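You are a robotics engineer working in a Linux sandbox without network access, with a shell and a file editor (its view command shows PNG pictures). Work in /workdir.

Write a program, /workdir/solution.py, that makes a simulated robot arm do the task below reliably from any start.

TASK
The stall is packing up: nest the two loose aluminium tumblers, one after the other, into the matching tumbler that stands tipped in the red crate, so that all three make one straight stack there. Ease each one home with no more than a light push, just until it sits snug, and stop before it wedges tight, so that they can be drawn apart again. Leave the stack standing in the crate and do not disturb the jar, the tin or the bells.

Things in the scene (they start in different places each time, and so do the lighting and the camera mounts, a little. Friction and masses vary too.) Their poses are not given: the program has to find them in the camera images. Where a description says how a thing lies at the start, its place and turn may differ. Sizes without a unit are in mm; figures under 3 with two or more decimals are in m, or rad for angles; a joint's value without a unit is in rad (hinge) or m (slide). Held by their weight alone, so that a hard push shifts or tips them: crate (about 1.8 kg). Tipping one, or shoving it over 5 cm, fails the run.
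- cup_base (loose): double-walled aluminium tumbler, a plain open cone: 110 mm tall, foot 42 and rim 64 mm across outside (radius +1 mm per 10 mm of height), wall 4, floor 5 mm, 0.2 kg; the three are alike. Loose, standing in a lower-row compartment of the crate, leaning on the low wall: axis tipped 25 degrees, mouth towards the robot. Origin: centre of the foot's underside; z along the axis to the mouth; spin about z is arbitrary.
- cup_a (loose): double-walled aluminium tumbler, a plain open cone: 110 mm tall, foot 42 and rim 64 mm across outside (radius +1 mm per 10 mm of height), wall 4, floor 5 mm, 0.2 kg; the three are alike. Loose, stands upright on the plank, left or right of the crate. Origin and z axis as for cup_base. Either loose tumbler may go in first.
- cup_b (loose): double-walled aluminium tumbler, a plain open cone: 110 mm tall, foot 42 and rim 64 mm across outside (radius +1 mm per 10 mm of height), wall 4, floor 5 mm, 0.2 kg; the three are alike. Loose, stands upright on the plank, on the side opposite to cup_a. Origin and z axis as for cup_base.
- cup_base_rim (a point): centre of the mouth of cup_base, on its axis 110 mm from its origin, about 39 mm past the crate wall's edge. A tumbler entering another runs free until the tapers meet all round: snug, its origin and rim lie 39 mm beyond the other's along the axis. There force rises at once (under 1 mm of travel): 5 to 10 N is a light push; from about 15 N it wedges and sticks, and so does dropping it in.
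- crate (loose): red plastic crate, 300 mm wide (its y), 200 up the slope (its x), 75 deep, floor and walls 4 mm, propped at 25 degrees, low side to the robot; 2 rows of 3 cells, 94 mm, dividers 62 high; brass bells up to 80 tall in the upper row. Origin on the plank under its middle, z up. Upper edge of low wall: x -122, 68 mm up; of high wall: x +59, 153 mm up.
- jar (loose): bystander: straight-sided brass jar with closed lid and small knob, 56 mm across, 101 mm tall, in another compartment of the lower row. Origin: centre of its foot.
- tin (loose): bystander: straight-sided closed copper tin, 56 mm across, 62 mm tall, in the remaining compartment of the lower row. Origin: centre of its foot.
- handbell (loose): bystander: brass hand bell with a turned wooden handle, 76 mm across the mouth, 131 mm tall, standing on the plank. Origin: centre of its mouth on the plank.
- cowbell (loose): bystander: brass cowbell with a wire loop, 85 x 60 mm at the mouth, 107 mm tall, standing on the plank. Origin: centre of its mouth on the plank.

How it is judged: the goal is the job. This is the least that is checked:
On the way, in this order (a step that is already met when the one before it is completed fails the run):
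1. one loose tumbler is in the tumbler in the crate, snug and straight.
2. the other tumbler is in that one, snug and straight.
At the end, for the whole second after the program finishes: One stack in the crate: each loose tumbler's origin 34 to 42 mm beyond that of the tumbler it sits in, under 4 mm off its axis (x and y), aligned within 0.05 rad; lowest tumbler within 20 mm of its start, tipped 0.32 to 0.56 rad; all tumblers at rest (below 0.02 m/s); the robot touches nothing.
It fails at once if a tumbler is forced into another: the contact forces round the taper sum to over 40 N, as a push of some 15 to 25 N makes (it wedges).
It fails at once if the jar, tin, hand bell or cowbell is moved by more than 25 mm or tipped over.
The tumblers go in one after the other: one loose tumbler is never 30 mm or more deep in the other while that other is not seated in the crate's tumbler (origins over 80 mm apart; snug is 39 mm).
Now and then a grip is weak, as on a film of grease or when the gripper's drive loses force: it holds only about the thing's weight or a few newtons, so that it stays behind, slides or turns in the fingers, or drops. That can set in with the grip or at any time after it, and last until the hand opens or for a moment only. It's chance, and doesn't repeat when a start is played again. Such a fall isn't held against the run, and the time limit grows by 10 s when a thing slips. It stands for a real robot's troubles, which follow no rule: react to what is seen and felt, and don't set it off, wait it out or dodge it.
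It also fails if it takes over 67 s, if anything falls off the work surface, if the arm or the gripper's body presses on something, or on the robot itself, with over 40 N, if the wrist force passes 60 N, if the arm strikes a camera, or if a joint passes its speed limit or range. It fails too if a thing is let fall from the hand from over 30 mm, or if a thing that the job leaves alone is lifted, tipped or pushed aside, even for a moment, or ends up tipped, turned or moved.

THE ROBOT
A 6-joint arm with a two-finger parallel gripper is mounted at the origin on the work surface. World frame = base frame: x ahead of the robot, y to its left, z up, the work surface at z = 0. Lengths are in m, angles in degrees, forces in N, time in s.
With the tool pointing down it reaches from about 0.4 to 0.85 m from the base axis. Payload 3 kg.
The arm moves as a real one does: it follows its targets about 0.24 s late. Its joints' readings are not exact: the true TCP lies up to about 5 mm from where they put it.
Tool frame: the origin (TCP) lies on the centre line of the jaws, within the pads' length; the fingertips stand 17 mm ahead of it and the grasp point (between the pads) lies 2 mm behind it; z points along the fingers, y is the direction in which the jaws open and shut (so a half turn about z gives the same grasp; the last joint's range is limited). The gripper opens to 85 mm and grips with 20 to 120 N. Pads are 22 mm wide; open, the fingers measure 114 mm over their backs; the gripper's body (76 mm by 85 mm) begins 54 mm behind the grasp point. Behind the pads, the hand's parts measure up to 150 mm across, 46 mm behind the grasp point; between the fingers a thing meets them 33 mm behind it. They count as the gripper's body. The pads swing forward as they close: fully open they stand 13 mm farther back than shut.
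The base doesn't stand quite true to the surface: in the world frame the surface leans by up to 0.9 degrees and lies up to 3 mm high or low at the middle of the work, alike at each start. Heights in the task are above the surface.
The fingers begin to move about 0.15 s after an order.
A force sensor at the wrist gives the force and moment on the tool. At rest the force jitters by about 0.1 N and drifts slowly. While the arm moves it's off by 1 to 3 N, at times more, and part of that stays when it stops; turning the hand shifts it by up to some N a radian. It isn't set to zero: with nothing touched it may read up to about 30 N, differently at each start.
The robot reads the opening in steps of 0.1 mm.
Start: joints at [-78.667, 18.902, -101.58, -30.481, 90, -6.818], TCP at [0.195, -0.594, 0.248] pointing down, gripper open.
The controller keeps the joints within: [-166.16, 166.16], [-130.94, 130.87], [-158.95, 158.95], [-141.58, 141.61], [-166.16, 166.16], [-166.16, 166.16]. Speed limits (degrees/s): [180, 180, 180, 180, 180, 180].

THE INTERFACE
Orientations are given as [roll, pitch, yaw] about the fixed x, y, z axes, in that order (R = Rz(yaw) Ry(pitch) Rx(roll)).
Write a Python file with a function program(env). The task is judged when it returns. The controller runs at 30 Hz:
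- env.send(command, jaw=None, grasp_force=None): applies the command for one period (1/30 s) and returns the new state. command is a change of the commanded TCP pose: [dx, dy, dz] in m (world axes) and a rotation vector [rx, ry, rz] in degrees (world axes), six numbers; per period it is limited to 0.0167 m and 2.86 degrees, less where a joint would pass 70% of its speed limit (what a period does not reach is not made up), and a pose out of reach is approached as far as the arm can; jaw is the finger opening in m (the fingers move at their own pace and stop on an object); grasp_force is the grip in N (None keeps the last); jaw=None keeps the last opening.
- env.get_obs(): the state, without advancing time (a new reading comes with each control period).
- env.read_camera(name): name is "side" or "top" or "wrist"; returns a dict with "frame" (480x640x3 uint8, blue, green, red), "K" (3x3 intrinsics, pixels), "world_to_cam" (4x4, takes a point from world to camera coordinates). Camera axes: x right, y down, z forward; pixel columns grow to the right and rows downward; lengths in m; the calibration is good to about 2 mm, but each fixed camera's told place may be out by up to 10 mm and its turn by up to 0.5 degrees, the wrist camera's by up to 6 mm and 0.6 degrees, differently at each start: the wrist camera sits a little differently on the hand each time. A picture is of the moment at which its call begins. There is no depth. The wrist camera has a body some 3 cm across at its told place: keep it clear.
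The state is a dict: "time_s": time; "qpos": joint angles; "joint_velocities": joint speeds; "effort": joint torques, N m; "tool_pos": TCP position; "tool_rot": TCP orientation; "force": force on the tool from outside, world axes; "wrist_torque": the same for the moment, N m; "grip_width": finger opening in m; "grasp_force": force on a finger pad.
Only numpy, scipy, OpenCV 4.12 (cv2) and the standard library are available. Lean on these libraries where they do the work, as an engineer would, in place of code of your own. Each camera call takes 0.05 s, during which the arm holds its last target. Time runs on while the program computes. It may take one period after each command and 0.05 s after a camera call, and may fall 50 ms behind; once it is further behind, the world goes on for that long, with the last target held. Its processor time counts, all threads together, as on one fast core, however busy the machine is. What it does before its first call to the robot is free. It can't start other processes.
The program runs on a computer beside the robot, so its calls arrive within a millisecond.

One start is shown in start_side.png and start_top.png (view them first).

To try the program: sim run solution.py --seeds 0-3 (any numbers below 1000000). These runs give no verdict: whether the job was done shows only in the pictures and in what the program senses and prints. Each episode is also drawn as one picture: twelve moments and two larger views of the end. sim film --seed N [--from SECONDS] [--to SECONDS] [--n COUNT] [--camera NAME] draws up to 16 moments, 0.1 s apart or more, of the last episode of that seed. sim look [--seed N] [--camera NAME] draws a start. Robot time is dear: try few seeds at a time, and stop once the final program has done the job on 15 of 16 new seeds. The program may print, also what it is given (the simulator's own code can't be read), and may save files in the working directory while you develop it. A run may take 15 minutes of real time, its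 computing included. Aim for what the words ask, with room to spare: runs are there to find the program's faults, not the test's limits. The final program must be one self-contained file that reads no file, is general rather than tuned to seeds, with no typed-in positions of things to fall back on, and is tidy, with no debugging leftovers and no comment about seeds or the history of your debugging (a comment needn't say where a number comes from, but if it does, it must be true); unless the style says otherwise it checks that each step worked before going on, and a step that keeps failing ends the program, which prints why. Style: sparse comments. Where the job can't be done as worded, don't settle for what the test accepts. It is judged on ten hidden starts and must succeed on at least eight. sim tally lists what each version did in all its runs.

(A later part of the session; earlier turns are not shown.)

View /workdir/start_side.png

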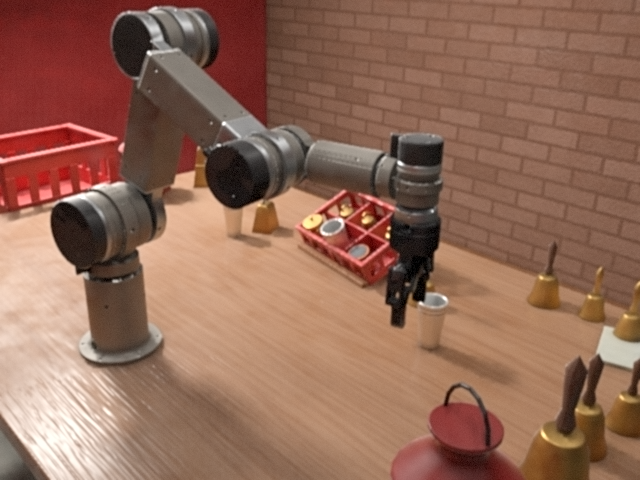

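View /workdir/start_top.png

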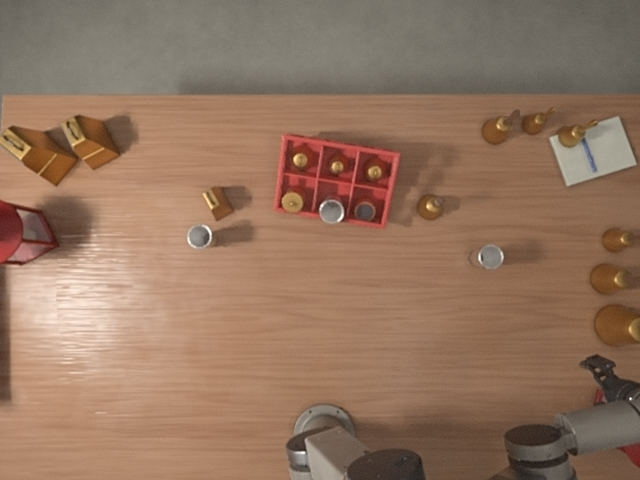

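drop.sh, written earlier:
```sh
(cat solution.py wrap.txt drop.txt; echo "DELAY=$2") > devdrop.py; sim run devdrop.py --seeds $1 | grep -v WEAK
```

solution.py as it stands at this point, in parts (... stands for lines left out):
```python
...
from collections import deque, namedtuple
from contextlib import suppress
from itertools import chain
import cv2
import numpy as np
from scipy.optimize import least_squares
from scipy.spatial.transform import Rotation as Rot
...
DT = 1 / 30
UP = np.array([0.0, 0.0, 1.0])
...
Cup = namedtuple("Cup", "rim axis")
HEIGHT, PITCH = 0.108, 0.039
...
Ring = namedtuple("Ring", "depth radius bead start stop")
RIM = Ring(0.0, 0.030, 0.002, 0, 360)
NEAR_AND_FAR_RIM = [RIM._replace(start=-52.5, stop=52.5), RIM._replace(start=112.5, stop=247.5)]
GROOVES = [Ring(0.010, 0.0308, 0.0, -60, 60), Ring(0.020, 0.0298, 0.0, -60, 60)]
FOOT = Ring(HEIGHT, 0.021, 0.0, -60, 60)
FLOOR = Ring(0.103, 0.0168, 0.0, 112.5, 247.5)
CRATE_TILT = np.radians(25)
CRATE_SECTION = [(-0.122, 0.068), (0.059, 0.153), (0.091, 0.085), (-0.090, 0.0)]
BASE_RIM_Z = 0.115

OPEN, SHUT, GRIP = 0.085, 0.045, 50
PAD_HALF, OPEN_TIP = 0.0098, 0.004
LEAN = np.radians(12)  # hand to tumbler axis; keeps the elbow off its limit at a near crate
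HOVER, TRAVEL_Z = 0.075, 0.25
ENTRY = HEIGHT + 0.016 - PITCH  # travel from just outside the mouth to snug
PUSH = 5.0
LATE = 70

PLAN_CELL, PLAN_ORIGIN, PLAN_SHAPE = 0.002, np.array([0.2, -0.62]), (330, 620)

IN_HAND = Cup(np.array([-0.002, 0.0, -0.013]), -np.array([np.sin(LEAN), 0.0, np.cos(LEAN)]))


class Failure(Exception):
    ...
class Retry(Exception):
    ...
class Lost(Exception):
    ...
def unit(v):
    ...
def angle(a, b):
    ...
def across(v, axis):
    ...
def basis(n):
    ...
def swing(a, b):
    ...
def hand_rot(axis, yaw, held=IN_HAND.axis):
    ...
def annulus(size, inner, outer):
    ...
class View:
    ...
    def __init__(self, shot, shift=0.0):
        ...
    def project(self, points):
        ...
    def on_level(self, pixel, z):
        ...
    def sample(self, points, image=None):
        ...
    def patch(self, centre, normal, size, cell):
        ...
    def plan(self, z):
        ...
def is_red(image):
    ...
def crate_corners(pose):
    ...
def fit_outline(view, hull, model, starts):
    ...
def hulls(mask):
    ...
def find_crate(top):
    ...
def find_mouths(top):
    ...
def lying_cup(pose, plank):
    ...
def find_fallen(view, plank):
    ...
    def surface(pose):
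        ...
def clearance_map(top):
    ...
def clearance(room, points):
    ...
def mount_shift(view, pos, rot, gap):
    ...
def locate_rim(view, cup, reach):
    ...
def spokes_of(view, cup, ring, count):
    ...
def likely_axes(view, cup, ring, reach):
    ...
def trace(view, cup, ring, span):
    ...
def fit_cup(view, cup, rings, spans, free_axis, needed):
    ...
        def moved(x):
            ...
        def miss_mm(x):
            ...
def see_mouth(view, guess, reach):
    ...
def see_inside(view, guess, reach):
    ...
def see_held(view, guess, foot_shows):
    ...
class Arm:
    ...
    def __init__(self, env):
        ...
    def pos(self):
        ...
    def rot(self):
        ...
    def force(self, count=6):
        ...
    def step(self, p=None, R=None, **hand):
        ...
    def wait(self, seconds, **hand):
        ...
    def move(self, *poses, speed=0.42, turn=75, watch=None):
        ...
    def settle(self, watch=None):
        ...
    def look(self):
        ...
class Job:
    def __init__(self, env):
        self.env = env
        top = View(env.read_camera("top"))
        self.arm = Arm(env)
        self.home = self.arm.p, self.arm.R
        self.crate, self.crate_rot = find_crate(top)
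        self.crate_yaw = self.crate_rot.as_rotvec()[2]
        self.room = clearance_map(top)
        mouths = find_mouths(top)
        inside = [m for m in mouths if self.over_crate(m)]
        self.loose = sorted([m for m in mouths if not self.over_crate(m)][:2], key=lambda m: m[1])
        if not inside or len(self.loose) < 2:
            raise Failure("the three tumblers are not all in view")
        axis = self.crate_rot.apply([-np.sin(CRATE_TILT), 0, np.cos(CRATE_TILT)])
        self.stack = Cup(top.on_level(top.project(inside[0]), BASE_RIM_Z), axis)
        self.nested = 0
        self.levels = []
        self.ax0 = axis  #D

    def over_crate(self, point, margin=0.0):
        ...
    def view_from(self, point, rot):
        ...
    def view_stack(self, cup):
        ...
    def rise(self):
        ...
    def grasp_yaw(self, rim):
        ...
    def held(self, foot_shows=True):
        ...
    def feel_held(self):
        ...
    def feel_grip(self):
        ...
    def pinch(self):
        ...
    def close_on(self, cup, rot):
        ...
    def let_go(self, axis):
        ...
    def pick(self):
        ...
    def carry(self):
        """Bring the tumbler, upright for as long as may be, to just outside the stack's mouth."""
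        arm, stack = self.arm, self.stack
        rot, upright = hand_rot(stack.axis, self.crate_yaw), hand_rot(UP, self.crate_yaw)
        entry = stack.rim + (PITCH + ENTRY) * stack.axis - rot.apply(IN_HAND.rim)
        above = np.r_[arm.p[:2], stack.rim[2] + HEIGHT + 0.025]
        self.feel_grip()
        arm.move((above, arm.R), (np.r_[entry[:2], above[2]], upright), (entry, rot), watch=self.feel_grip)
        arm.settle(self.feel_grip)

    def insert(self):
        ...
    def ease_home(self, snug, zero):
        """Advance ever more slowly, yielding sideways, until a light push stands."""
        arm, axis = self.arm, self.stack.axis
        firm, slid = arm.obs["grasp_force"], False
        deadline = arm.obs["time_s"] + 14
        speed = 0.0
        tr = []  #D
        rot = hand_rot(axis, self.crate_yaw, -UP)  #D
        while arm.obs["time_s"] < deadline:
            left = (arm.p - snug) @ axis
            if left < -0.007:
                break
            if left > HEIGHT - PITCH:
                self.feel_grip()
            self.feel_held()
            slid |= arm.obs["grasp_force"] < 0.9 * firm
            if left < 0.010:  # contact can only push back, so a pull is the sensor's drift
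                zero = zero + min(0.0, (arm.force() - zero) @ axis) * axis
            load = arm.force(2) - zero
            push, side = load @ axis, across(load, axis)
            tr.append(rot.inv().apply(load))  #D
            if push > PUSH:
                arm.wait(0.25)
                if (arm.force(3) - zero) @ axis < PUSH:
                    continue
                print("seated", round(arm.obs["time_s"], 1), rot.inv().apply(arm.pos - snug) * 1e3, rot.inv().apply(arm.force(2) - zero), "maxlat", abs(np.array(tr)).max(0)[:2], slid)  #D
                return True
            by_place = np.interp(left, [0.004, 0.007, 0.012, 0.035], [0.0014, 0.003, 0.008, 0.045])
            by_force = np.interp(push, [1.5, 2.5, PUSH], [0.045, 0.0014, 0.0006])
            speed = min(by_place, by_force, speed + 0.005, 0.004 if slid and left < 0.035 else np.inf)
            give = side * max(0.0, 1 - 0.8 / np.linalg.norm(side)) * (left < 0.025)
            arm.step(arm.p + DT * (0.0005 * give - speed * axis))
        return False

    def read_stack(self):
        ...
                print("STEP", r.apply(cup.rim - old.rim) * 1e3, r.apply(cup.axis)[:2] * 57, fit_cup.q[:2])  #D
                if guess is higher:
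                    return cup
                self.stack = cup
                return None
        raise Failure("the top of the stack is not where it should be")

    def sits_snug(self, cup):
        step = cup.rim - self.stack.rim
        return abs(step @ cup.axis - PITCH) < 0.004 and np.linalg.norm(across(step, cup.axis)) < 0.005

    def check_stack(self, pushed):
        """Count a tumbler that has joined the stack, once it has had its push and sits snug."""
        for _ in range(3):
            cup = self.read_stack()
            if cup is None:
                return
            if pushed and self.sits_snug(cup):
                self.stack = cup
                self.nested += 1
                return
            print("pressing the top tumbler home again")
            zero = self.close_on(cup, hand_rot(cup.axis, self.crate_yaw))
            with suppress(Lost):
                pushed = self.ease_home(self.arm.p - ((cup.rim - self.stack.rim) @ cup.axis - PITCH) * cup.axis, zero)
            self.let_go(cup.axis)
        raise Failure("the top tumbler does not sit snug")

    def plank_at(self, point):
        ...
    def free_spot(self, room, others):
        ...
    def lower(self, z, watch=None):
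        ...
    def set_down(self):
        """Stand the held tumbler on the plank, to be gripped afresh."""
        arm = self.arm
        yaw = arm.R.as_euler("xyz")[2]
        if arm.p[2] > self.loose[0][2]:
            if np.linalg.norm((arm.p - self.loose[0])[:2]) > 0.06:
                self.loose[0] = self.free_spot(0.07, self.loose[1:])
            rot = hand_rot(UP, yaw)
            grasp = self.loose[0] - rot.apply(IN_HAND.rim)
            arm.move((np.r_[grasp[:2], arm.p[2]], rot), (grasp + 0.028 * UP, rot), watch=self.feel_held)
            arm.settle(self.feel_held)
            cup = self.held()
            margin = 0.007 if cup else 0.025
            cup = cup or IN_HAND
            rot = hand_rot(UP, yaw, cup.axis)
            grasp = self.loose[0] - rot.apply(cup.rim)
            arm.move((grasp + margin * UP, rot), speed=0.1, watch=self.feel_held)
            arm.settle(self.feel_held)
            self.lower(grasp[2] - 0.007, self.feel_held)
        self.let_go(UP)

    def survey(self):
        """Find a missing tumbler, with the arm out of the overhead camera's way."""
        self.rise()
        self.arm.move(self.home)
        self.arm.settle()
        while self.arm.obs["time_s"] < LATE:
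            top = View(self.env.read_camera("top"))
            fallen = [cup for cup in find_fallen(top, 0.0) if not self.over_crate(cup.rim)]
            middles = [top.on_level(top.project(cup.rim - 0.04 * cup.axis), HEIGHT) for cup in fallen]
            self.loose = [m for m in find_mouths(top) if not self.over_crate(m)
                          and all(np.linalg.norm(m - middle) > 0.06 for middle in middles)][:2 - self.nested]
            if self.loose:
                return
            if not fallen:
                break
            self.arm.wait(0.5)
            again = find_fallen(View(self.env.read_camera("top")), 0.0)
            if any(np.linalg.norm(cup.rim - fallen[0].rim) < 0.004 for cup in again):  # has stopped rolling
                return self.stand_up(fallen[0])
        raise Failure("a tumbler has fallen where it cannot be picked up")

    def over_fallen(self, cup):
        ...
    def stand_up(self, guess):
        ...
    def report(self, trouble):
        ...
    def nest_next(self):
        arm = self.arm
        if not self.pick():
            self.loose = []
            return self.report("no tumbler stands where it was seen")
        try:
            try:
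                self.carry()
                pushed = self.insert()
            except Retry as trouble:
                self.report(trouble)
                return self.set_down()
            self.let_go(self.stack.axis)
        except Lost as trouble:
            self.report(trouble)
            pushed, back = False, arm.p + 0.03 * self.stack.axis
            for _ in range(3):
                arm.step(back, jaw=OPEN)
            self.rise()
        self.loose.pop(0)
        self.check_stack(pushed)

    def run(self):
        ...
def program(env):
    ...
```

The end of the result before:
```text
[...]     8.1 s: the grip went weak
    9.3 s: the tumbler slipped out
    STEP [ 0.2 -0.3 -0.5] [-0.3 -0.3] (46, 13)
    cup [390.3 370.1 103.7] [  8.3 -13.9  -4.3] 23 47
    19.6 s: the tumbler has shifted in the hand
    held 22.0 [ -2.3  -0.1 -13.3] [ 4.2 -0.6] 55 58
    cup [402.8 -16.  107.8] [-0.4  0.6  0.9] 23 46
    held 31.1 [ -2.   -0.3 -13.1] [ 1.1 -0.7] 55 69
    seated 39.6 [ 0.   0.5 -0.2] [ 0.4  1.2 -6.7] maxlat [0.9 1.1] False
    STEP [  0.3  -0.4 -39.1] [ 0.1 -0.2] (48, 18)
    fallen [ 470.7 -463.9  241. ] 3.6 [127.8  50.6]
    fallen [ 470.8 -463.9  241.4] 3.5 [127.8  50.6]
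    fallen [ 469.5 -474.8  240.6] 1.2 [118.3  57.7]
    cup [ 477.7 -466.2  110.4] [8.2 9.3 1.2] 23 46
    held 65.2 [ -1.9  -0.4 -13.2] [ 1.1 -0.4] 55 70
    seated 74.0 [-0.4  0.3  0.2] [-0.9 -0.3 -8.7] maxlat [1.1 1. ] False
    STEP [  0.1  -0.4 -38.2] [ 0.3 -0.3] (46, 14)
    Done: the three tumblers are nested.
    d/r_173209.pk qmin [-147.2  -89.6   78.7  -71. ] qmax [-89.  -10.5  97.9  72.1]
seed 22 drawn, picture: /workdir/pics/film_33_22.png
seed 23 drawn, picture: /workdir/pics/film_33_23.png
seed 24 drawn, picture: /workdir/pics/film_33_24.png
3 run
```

```bash
cd /workdir; python3 -c "
import numpy as np,pickle
np.set_printoptions(precision=2,suppress=True)
for f,a,b,ax in (('170913',26.5,28.5,[-.413,.088,.906]),('173209',72.7,74.5,[-.39,-.165,.906])):
 D=pickle.load(open(f'd/r_{f}.pk','rb'));c=0
 L=[l for l in D['log'] if a<l['time_s']<b]
 for l in L: c+=l['cmd'][:3]@ax;print(round(l['time_s'],2),round(c*1e3,2),round((l['tool_pos']-L[0]['tool_pos'])@ax*1e3,2),round((l['force']-L[0]['force'])@ax,1),end=' | ')
 print()
"
```

View /workdir/pics/film_33_24.png

```text
26.52 -0.05 0.0 0.0 | 26.56 -0.09 -0.05 -0.1 | 26.59 -0.14 -0.1 -0.0 | 26.62 -0.19 -0.14 -0.1 | 26.66 -0.23 -0.18 0.1 | 26.69 -0.28 -0.24 0.1 | 26.73 -0.33 -0.28 -0.0 | 26.76 -0.37 -0.33 -0.1 | 26.79 -0.42 -0.37 0.0 | 26.82 -0.47 -0.42 0.0 | 26.86 -0.51 -0.47 -0.0 | 26.89 -0.56 -0.51 0.2 | 26.93 -0.61 -0.56 0.1 | 26.96 -0.65 -0.6 0.2 | 26.99 -0.7 -0.65 0.0 | 27.02 -0.75 -0.7 0.1 | 27.06 -0.79 -0.75 0.0 | 27.09 -0.84 -0.79 -0.2 | 27.12 -0.89 -0.84 0.0 | 27.16 -0.93 -0.88 0.1 | 27.19 -0.98 -0.93 0.0 | 27.23 -1.03 -0.98 -0.0 | 27.26 -1.07 -1.02 0.1 | 27.29 -1.12 -1.07 0.1 | 27.32 -1.17 -1.11 0.4 | 27.36 -1.21 -1.15 0.5 | 27.39 -1.26 -1.19 0.5 | 27.43 -1.31 -1.23 0.9 | 27.46 -1.35 -1.27 1.2 | 27.49 -1.4 -1.29 1.9 | 27.52 -1.44 -1.33 2.3 | 27.56 -1.48 -1.35 3.1 | 27.59 -1.52 -1.37 3.8 | 27.62 -1.54 -1.4 4.3 | 27.66 -1.54 -1.42 5.2 | 27.69 -1.54 -1.44 6.0 | 27.73 -1.54 -1.46 6.6 | 27.76 -1.54 -1.48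 7.5 | 27.79 -1.54 -1.5 8.1 | 27.82 -1.54 -1.51 8.4 | 27.86 -1.54 -1.51 8.8 | 27.89 -1.54 -1.51 8.9 | 27.93 -1.54 -1.51 9.1 | 27.96 -1.54 -1.52 9.2 | 27.99 -1.54 -1.51 9.3 | 28.02 -1.54 -1.52 9.4 | 28.06 -1.54 -1.59 0.7 | 28.09 -1.54 -1.65 0.8 | 28.12 -1.54 -1.69 1.0 | 28.16 -1.54 -1.71 0.9 | 28.19 -1.54 -1.72 0.8 | 28.23 -1.54 -1.73 1.1 | 28.26 -1.54 -1.74 1.1 | 28.29 -1.54 -1.74 0.8 | 28.32 -1.54 -1.74 0.9 | 28.36 -1.54 -1.74 0.8 | 28.39 -1.54 -1.74 0.9 | 28.43 -1.54 -1.73 0.8 | 28.46 -0.57 -1.74 1.0 | 28.49 2.13 -1.74 0.8 | 
72.71 -0.05 0.0 0.0 | 72.74 -0.09 -0.04 -0.2 | 72.78 -0.14 -0.09 -0.1 | 72.81 -0.19 -0.13 -0.0 | 72.84 -0.23 -0.18 -0.0 | 72.88 -0.28 -0.23 -0.0 | 72.91 -0.33 -0.27 0.2 | 72.94 -0.37 -0.31 0.3 | 72.97 -0.42 -0.36 0.3 | 73.01 -0.47 -0.4 0.4 | 73.04 -0.51 -0.44 0.4 | 73.08 -0.56 -0.49 0.6 | 73.11 -0.61 -0.53 0.6 | 73.14 -0.65 -0.57 0.9 | 73.17 -0.7 -0.61 0.9 | 73.21 -0.75 -0.66 0.8 | 73.24 -0.79 -0.7 1.1 | 73.28 -0.84 -0.74 1.0 | 73.31 -0.89 -0.79 1.2 | 73.34 -0.93 -0.84 1.4 | 73.38 -0.98 -0.88 1.5 | 73.41 -1.03 -0.92 1.6 | 73.44 -1.07 -0.96 1.8 | 73.47 -1.12 -1.01 2.1 | 73.51 -1.16 -1.05 2.1 | 73.54 -1.2 -1.09 2.4 | 73.58 -1.24 -1.13 2.7 | 73.61 -1.27 -1.17 3.0 | 73.64 -1.31 -1.21 3.3 | 73.67 -1.34 -1.25 3.4 | 73.71 -1.36 -1.28 3.8 | 73.74 -1.39 -1.31 4.2 | 73.78 -1.41 -1.34 4.5 | 73.81 -1.41 -1.37 5.0 | 73.84 -1.41 -1.4 5.6 | 73.88 -1.41 -1.42 6.0 | 73.91 -1.41 -1.43 6.3 | 73.94 -1.41 -1.44 6.7 | 73.97 -1.41 -1.46 7.1 | 74.01 -1.41 -1.48 7.5 | 74.04 -1.41 -1.49 7.9 | 74.08 -1.41 -1.49 8.2 | 74.11 -1.41 -1.49 7.9 | 74.14 -1.41 -1.5 7.9 | 74.17 -1.41 -1.5 8.0 | 74.21 -1.41 -1.58 0.1 | 74.24 -1.41 -1.63 0.6 | 74.28 -1.41 -1.66 0.9 | 74.31 -1.41 -1.68 0.9 | 74.34 -1.41 -1.69 0.9 | 74.38 -1.41 -1.7 1.0 | 74.41 -1.41 -1.7 0.8 | 74.44 -1.41 -1.7 0.9 | 74.47 -1.41 -1.7 0.9 |
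```

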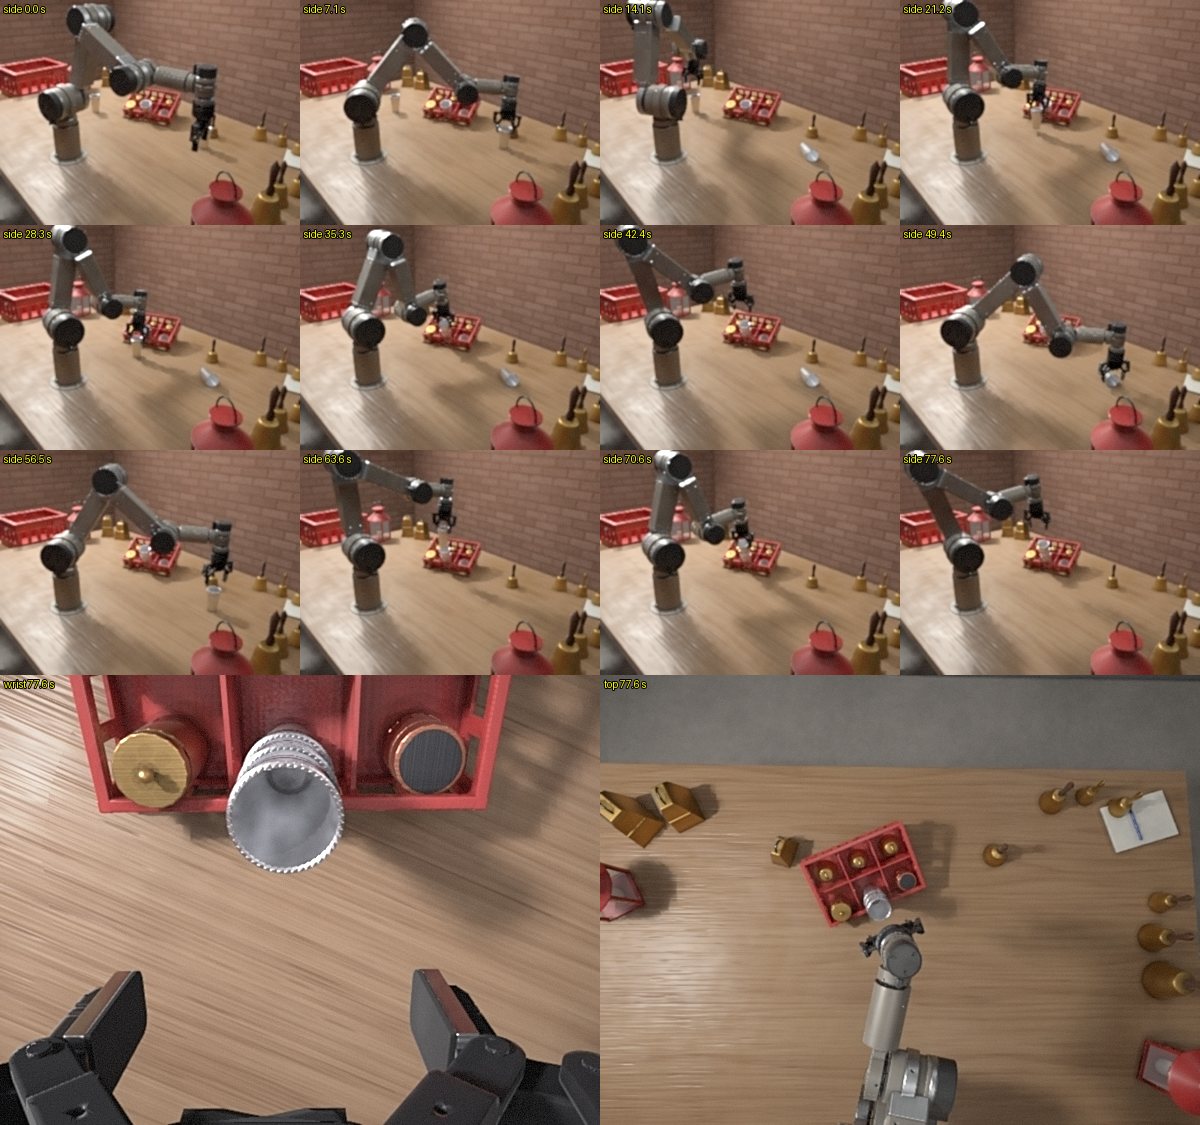

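```bash
cd /workdir; python3 - <<'E'
s=open('solution.py').read()
def R(a,b):
    global s
    assert a in s,a
    s=s.replace(a,b)
R("PUSH = 5.0\nLATE = 70","PUSH = 5.5\nLAG = 0.24")
R("while self.arm.obs[\"time_s\"] < LATE:","for _ in range(20):")
R('''            if push > PUSH:
                arm.wait(0.25)
''','''            rate = (arm.force(3) - arm.force(6)) @ axis / (1.5 * DT) if speed < 0.005 else 0.0
            if push + LAG * max(rate, 0.0) > PUSH:
                arm.wait(LAG)
''')
R("(arm.force(3) - zero) @ axis < PUSH:\n                    continue","(arm.force(3) - zero) @ axis < PUSH:\n                    arm.step(arm.p - 0.00005 * axis)\n                    continue")
R("[0.004, 0.007, 0.012, 0.035], [0.0014, 0.003, 0.008, 0.045]","[0.0035, 0.006, 0.011, 0.032], [0.0015, 0.0035, 0.009, 0.05]")
R("[0.045, 0.0014, 0.0006]","[0.05, 0.0015, 0.0006]")
R("stack.rim[2] + HEIGHT + 0.025]","stack.rim[2] + HEIGHT + 0.03]")
R("            arm.move((np.r_[grasp[:2], arm.p[2]], rot),","            across_z = arm.p[2] + 0.02 * self.over_crate(arm.p, 0.06)\n            arm.move((np.r_[grasp[:2], across_z], rot),")
R('''            self.loose = [m for m in find_mouths(top) if not self.over_crate(m)
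                          and all(np.linalg.norm(m - middle) > 0.06 for middle in middles)][:2 - self.nested]''','''            self.loose = [m for m in find_mouths(top) if not self.over_crate(m, 0.02)
                          and all(np.linalg.norm(m - other) > 0.06 for other in middles)
                          and sum(np.linalg.norm(m - miss) < 0.03 for miss in self.misses) < 2][:2 - self.nested]''')
R("            self.loose = []\n","            self.misses.append(self.loose[0])\n            self.loose = []\n")
R("        self.levels = []\n","        self.levels, self.misses = [], []\n")
R('''    def sits_snug(self, cup):
        step = cup.rim - self.stack.rim
        return abs(step @ cup.axis - PITCH) < 0.004 and np.linalg.norm(across(step, cup.axis)) < 0.005

''','')
R('''once it has had its push and sits snug."""''','''pressing it again if it stands proud."""''')
R('''            if pushed and self.sits_snug(cup):
''','''            step = cup.rim - self.stack.rim
            proud = step @ cup.axis - PITCH
            if -0.005 < proud < (0.004 if pushed else 0.001) and np.linalg.norm(across(step, cup.axis)) < 0.005:
''')
R('''            print("pressing the top tumbler home again")''','''            self.report("the top tumbler is not yet snug")''')
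R("self.arm.p - ((cup.rim - self.stack.rim) @ cup.axis - PITCH) * cup.axis, zero","self.arm.p - proud * cup.axis, zero")
R('''        self.loose.pop(0)
''','''        self.loose.pop(0)
''')
open('solution.py','w').write(s)
E
sh drop.sh 25 5.4 | grep -v drawn; sh drop.sh 26 6.2 | grep -v drawn
(sed 's/(0.004 if pushed else 0.001)/(0.004 if _ else -1)/' solution.py; cat wrap.txt) > devp.py; sim run devp.py --seeds 27
```

```bash
cd /workdir; for s in $(seq 100 159); do sim look --seed $s --camera top | cut -d' ' -f2; done > looks.txt; cat > t11.py <<'E'
from solution import *
import pickle,glob
np.set_printoptions(precision=2,suppress=True,legacy='1.25')
c=pickle.load(open(sorted(glob.glob('d/start*'))[1],'rb'))['top'];I=[]
import solution as S
for f in open('looks.txt').read().split():
    c['frame']=cv2.imread(f);top=View(c);J=Job.__new__(Job);J.crate,J.crate_rot=find_crate(top);J.crate_yaw=J.crate_rot.as_rotvec()[2];J.room=clearance_map(top)
    M=find_mouths(top);ins=[m for m in M if J.over_crate(m)];lo=[m for m in M if not J.over_crate(m)]
    out=[]
    im=top.plan(.04)[1].clip(0,255).astype(np.uint8).copy(); im[(J.room>0)&(J.room<.003)]=(0,255,0)
    for m in lo[:2]:
        y=J.grasp_yaw(m);j=np.array([-np.sin(y),np.cos(y),0]);out.append((round(np.degrees(y-J.crate_yaw)),round(float(clearance(J.room,m+np.outer([-.07,-.05,.05,.07],j)).min()),3),J.crate_rot.inv().apply(m-J.crate)[0].round(2)))
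        P=[tuple(int(v) for v in ((q[:2]-PLAN_ORIGIN)/PLAN_CELL)[::-1]) for q in (m-.07*j,m+.07*j)];cv2.line(im,*P,(255,0,0),2)
    I.append(im[40:290,50:570])
    print(f[-7:],len(ins),len(lo),np.hypot(*ins[0][:2]).round(2),J.crate_rot.inv().apply(ins[0]-J.crate)[:2],round(np.degrees(J.crate_yaw)),out)
cv2.imwrite('m.png',np.vstack([np.hstack(I[i:i+4]) for i in range(0,24,4)]))
E
python3 t11.py
```

View /workdir/m.png

```text
seed 25: ran (41.9 s)
  peaks (forces smoothed over 0.04 s; joint_speed as a share of its limit): {'wrist_N': 23.45, 'joint_speed': 0.61}
  printed:
    base [652.4 -16.1 115. ] [-0.6 -0.6] (51, 15) [2.2 3.2 3. ] -30
    cup [ 546.7 -409.9  108.8] [ 0.7 -1.9  0.8] -30 43
    held 11.2 [ -2.7  -0.5 -12.4] [ 0.3 -0.9] 55 61
    13.3 s: the tumbler slipped out
    STEP [ -2.1  -0.7 -37. ] [-1.2 -0.8] (46, 15)
    cup [593.3 283.7 102.6] [11.3 -0.3 -5.4] -30 45
    held 21.7 [-1.3 -0.7 -9.9] [ 1.  -4.5] 55 58
    21.7 s: the tumbler has shifted in the hand
    held 23.3 [ -1.2  -0.4 -10.4] [ 0.6 -4.3] 55 61
    cup [507.1  40.9 105.6] [ 1.8  1.  -1.4] -30 45
    held 32.4 [ -3.4  -0.5 -13.3] [ 0.6 -1.1] 55 59
    seated 38.5 [ 0.2 -0.  -2.1] [ 0.1  1.  -6.4] maxlat [0.8 0.9] False
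    STEP [  0.   -0.4 -41.1] [-1.3 -0.8] (47, 13)
    Done: the three tumblers are nested.
    d/r_173003.pk qmin [-134.8  -71.7   82.5  -12.1] qmax [-77.4  -6.   98.7  46. ]
1 run
seed 26: ran (33.73 s)
  peaks (forces smoothed over 0.04 s; joint_speed as a share of its limit): {'wrist_N': 26.21, 'joint_speed': 0.53}
  printed:
    base [ 581.5 -152.6  114.4] [ 0.2 -0.5] (53, 16) [4.2 0.8 3.9] 22
    cup [ 360.2 -344.8  111.3] [ 6.2 -6.8  3.3] 22 48
    held 8.5 [ -1.4  -0.1 -12.3] [ 1.6 -0.2] 55 60
    seated 12.7 [ 0.7  0.5 -5.8] [  0.9  -1.4 -10.7] maxlat [1.  1.1] True
    held 12.7 [-0.6 -0.  -7.5] [ 1.2 -1. ] 51 52
    STEP [  0.8  -0.  -40.1] [ 0.8 -0.6] (44, 15)
    cup [408.5 244.6 104.7] [ 8.5 -7.4 -3.3] 22 48
    held 22.3 [ -2.1  -0.2 -12.4] [ 1.5 -0.5] 55 60
    seated 30.2 [-0.   0.2  0.3] [-1.6  0.2 -5.8] maxlat [1.6 1. ] False
    STEP [ -0.4  -0.3 -38.1] [ 0.8 -0.7] (49, 16)
    Done: the three tumblers are nested.
    d/r_174449.pk qmin [-133.9  -74.4   78.8  -69. ] qmax [-101.6   -6.7  100.9    1.3]
1 run
seed 27: ran (46.12 s)
  peaks (forces smoothed over 0.04 s; joint_speed as a share of its limit): {'wrist_N': 21.24, 'joint_speed': 0.62}
  printed:
    base [592.3  36.9 111.9] [-0.8 -1.3] (62, 15) [-0.6 -4.1 -0.1] -10
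    cup [ 502.6 -468.5  109.8] [-15.4   5.5   1.8] -10 44
    held 12.0 [ -1.9  -0.2 -13.4] [ 0.8 -0.5] 55 69
    seated 18.4 [ 0.1 -0.8 -1.5] [ 0.5 -0.3 -7.2] maxlat [1.  0.9] False
    STEP [  0.5  -0.4 -39.2] [-0.4 -1.3] (49, 16)
    20.6 s: the top tumbler is not yet snug
    seated 23.6 [-0.  -0.8 -0.3] [  0.4  -0.8 -11. ] maxlat [0.4 0.7] False
    STEP [  0.2  -0.5 -38.6] [-0.6 -1.3] (49, 14)
    cup [527.4 410.9 101.8] [-4.6  0.9 -6.2] -10 45
    held 33.5 [ -2.2  -0.2 -14.1] [ 0.5 -1.1] 55 69
    seated 38.0 [ 0.2  0.6 -4.7] [-0.3 -2.5 -5.7] maxlat [0.9 2.4] False
    STEP [  0.7  -0.5 -40.3] [-0.4 -1.5] (50, 14)
    40.2 s: the top tumbler is not yet snug
    seated 42.6 [ 0.5  1.  -1.3] [ 0.2 -0.3 -6.7] maxlat [0.1 0.3] False
    STEP [  0.5  -0.4 -40.3] [-0.7 -1.4] (45, 9)
    Done: the three tumblers are nested.
    d/r_173043.pk qmin [-141.   -85.4   82.9  -36. ] qmax [-77.3  -6.8  97.6  39.1]
seed 27 drawn, picture: /workdir/pics/film_36_27.png
1 run
```

```text
_22.png 1 2 0.6 [-0.11  0.09] -1 [(0, 0.064, -0.18), (0, 0.2, -0.3)]
_23.png 1 2 0.56 [-0.11 -0.11] -9 [(0, 0.141, -0.15), (0, 0.181, -0.3)]
_24.png 1 2 0.54 [-0.11  0.09] -18 [(0, 0.132, -0.27), (0, 0.097, 0.04)]
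_25.png 1 2 0.55 [-0.11 -0.01] 25 [(0, 0.054, 0.12), (0, 0.189, -0.32)]
_26.png 1 2 0.64 [-0.11  0.11] -13 [(0, 0.059, -0.08), (0, 0.15, -0.36)]
_27.png 1 2 0.56 [-0.11 -0.1 ] 6 [(0, 0.107, -0.17), (-15, 0.042, -0.05)]
_28.png 1 2 0.64 [-0.11  0.09] -11 [(0, 0.089, -0.18), (0, 0.102, -0.25)]
_29.png 1 2 0.61 [-0.11 -0.01] -2 [(15, 0.042, -0.17), (0, 0.229, -0.32)]
_30.png 1 2 0.55 [-0.11 -0.01] -23 [(0, 0.109, -0.3), (0, 0.128, 0.01)]
_31.png 1 2 0.47 [-0.1  -0.01] 14 [(0, 0.113, -0.09), (0, 0.152, -0.29)]
_32.png 1 2 0.63 [-0.11  0.1 ] -12 [(0, 0.197, -0.33), (0, 0.05, -0.02)]
_33.png 1 2 0.53 [-0.11 -0.1 ] -7 [(0, 0.078, -0.2), (0, 0.06, -0.07)]
_34.png 1 2 0.61 [-0.11  0.11] -12 [(0, 0.12, -0.28), (0, 0.163, -0.14)]
_35.png 1 2 0.61 [-0.11 -0.1 ] -7 [(0, 0.16, -0.26), (0, 0.217, -0.33)]
_36.png 1 2 0.6 [-0.11  0.09] -21 [(0, 0.063, -0.07), (0, 0.208, -0.45)]
_37.png 1 2 0.63 [-0.11 -0.1 ] 13 [(0, 0.112, -0.25), (0, 0.198, -0.22)]
_38.png 1 2 0.62 [-0.11 -0.09] 21 [(0, 0.088, -0.04), (0, 0.186, -0.35)]
_39.png 1 2 0.61 [-0.1 -0. ] 1 [(0, 0.109, -0.22), (0, 0.052, -0.2)]
_40.png 1 2 0.5 [-0.11 -0.1 ] -8 [(45, 0.042, 0.03), (0, 0.057, -0.16)]
_41.png 1 2 0.53 [-0.11  0.  ] -25 [(0, 0.136, -0.08), (0, 0.203, -0.33)]
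_42.png 1 2 0.55 [-0.11  0.1 ] 4 [(0, 0.128, -0.25), (0, 0.126, -0.16)]
_43.png 1 2 0.51 [-0.11 -0.1 ] -10 [(0, 0.114, -0.23), (-20, 0.041, 0.01)]
_44.png 1 2 0.62 [-0.12 -0.11] -4 [(0, 0.096, -0.21), (0, 0.158, -0.28)]
_45.png 1 2 0.51 [-0.1   0.01] -20 [(75, 0.045, 0.02), (0, 0.188, -0.37)]
_46.png 1 2 0.54 [-0.11 -0.1 ] -2 [(0, 0.218, -0.25), (0, 0.078, -0.15)]
_47.png 1 2 0.58 [-0.11 -0.09] -32 [(0, 0.127, 0.02), (0, 0.244, -0.52)]
_48.png 1 2 0.56 [-0.11  0.09] 21 [(0, 0.069, -0.03), (-10, 0.04, -0.2)]
_49.png 1 2 0.57 [-0.1   0.09] 19 [(-30, 0.03, -0.19), (0, 0.152, -0.15)]
_50.png 1 2 0.53 [-0.1  0. ] 14 [(0, 0.055, -0.08), (0, 0.166, -0.28)]
_51.png 1 2 0.59 [-0.1   0.01] 20 [(0, 0.211, -0.36), (0, 0.13, -0.14)]
_52.png 1 2 0.51 [-0.11  0.09] -4 [(0, 0.13, -0.25), (0, 0.203, -0.29)]
_53.png 1 2 0.63 [-0.11  0.01] -18 [(0, 0.207, -0.42), (0, 0.14, -0.18)]
_54.png 1 2 0.56 [-0.11  0.09] 8 [(0, 0.115, -0.24), (0, 0.134, -0.18)]
_55.png 1 2 0.57 [-0.11  0.1 ] -10 [(0, 0.051, -0.12), (0, 0.204, -0.34)]
_56.png 1 2 0.53 [-0.1  0. ] -8 [(0, 0.176, -0.29), (0, 0.153, -0.21)]
_57.png 1 2 0.61 [-0.11 -0.09] -11 [(0, 0.097, -0.12), (0, 0.121, -0.28)]
_58.png 1 2 0.66 [-0.11  0.11] -25 [(0, 0.242, -0.48), (0, 0.048, -0.06)]
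_59.png 1 2 0.61 [-0.1 -0.1] 15 [(0, 0.126, -0.22), (0, 0.07, -0.18)]
_60.png 1 2 0.63 [-0.11  0.1 ] 2 [(0, 0.164, -0.24), (0, 0.177, -0.33)]
_61.png 1 2 0.54 [-0.1  -0.09] 12 [(0, 0.12, -0.23), (80, 0.037, -0.08)]
_62.png 1 2 0.53 [-0.11  0.  ] 15 [(0, 0.064, -0.12), (-40, 0.042, -0.08)]
_63.png 1 2 0.55 [-0.11 -0.09] -22 [(-75, 0.044, -0.07), (0, 0.093, -0.29)]
_64.png 1 2 0.61 [-0.1   0.01] 25 [(0, 0.058, -0.25), (0, 0.152, -0.05)]
_65.png 1 2 0.51 [-0.11 -0.09] 21 [(-5, 0.044, -0.15), (0, 0.067, -0.17)]
_66.png 1 2 0.6 [-0.1 -0.1] -15 [(0, 0.159, -0.21), (0, 0.112, -0.33)]
_67.png 1 2 0.5 [-0.11  0.11] -3 [(0, 0.086, -0.11), (0, 0.231, -0.25)]
_68.png 1 2 0.61 [-0.1 -0.1] 1 [(0, 0.202, -0.31), (-35, 0.042, -0.1)]
_69.png 1 2 0.5 [-0.1  -0.11] -16 [(0, 0.072, 0.02), (0, 0.068, -0.2)]
_70.png 1 2 0.56 [-0.1 -0.1] 18 [(0, 0.149, -0.28), (0, 0.082, -0.03)]
_71.png 1 2 0.48 [-0.1 -0. ] -5 [(0, 0.098, -0.17), (25, 0.042, 0.01)]
_72.png 1 2 0.6 [-0.11 -0.09] 12 [(0, 0.15, -0.18), (0, 0.168, -0.32)]
_73.png 1 2 0.55 [-0.11  0.1 ] -4 [(0, 0.207, -0.32), (0, 0.074, -0.19)]
_74.png 1 2 0.55 [-0.11 -0.09] -22 [(0, 0.187, -0.38), (0, 0.05, -0.1)]
_75.png 1 2 0.66 [-0.11 -0.09] 20 [(0, 0.157, -0.09), (0, 0.109, -0.34)]
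_76.png 1 2 0.56 [-0.11 -0.1 ] 11 [(-30, 0.041, -0.06), (0, 0.109, -0.27)]
_77.png 1 2 0.52 [-0.11  0.09] 2 [(0, 0.058, -0.02), (10, 0.045, -0.07)]
_78.png 1 2 0.58 [-0.11  0.09] -32 [(0, 0.096, -0.02), (0, 0.05, -0.23)]
_79.png 1 2 0.59 [-0.11  0.01] 2 [(0, 0.09, -0.12), (0, 0.16, -0.28)]
_80.png 1 2 0.59 [-0.11  0.01] -5 [(0, 0.151, -0.26), (0, 0.199, -0.3)]
_81.png 1 2 0.53 [-0.1  0.1] -4 [(0, 0.124, -0.24), (0, 0.118, -0.14)]
```

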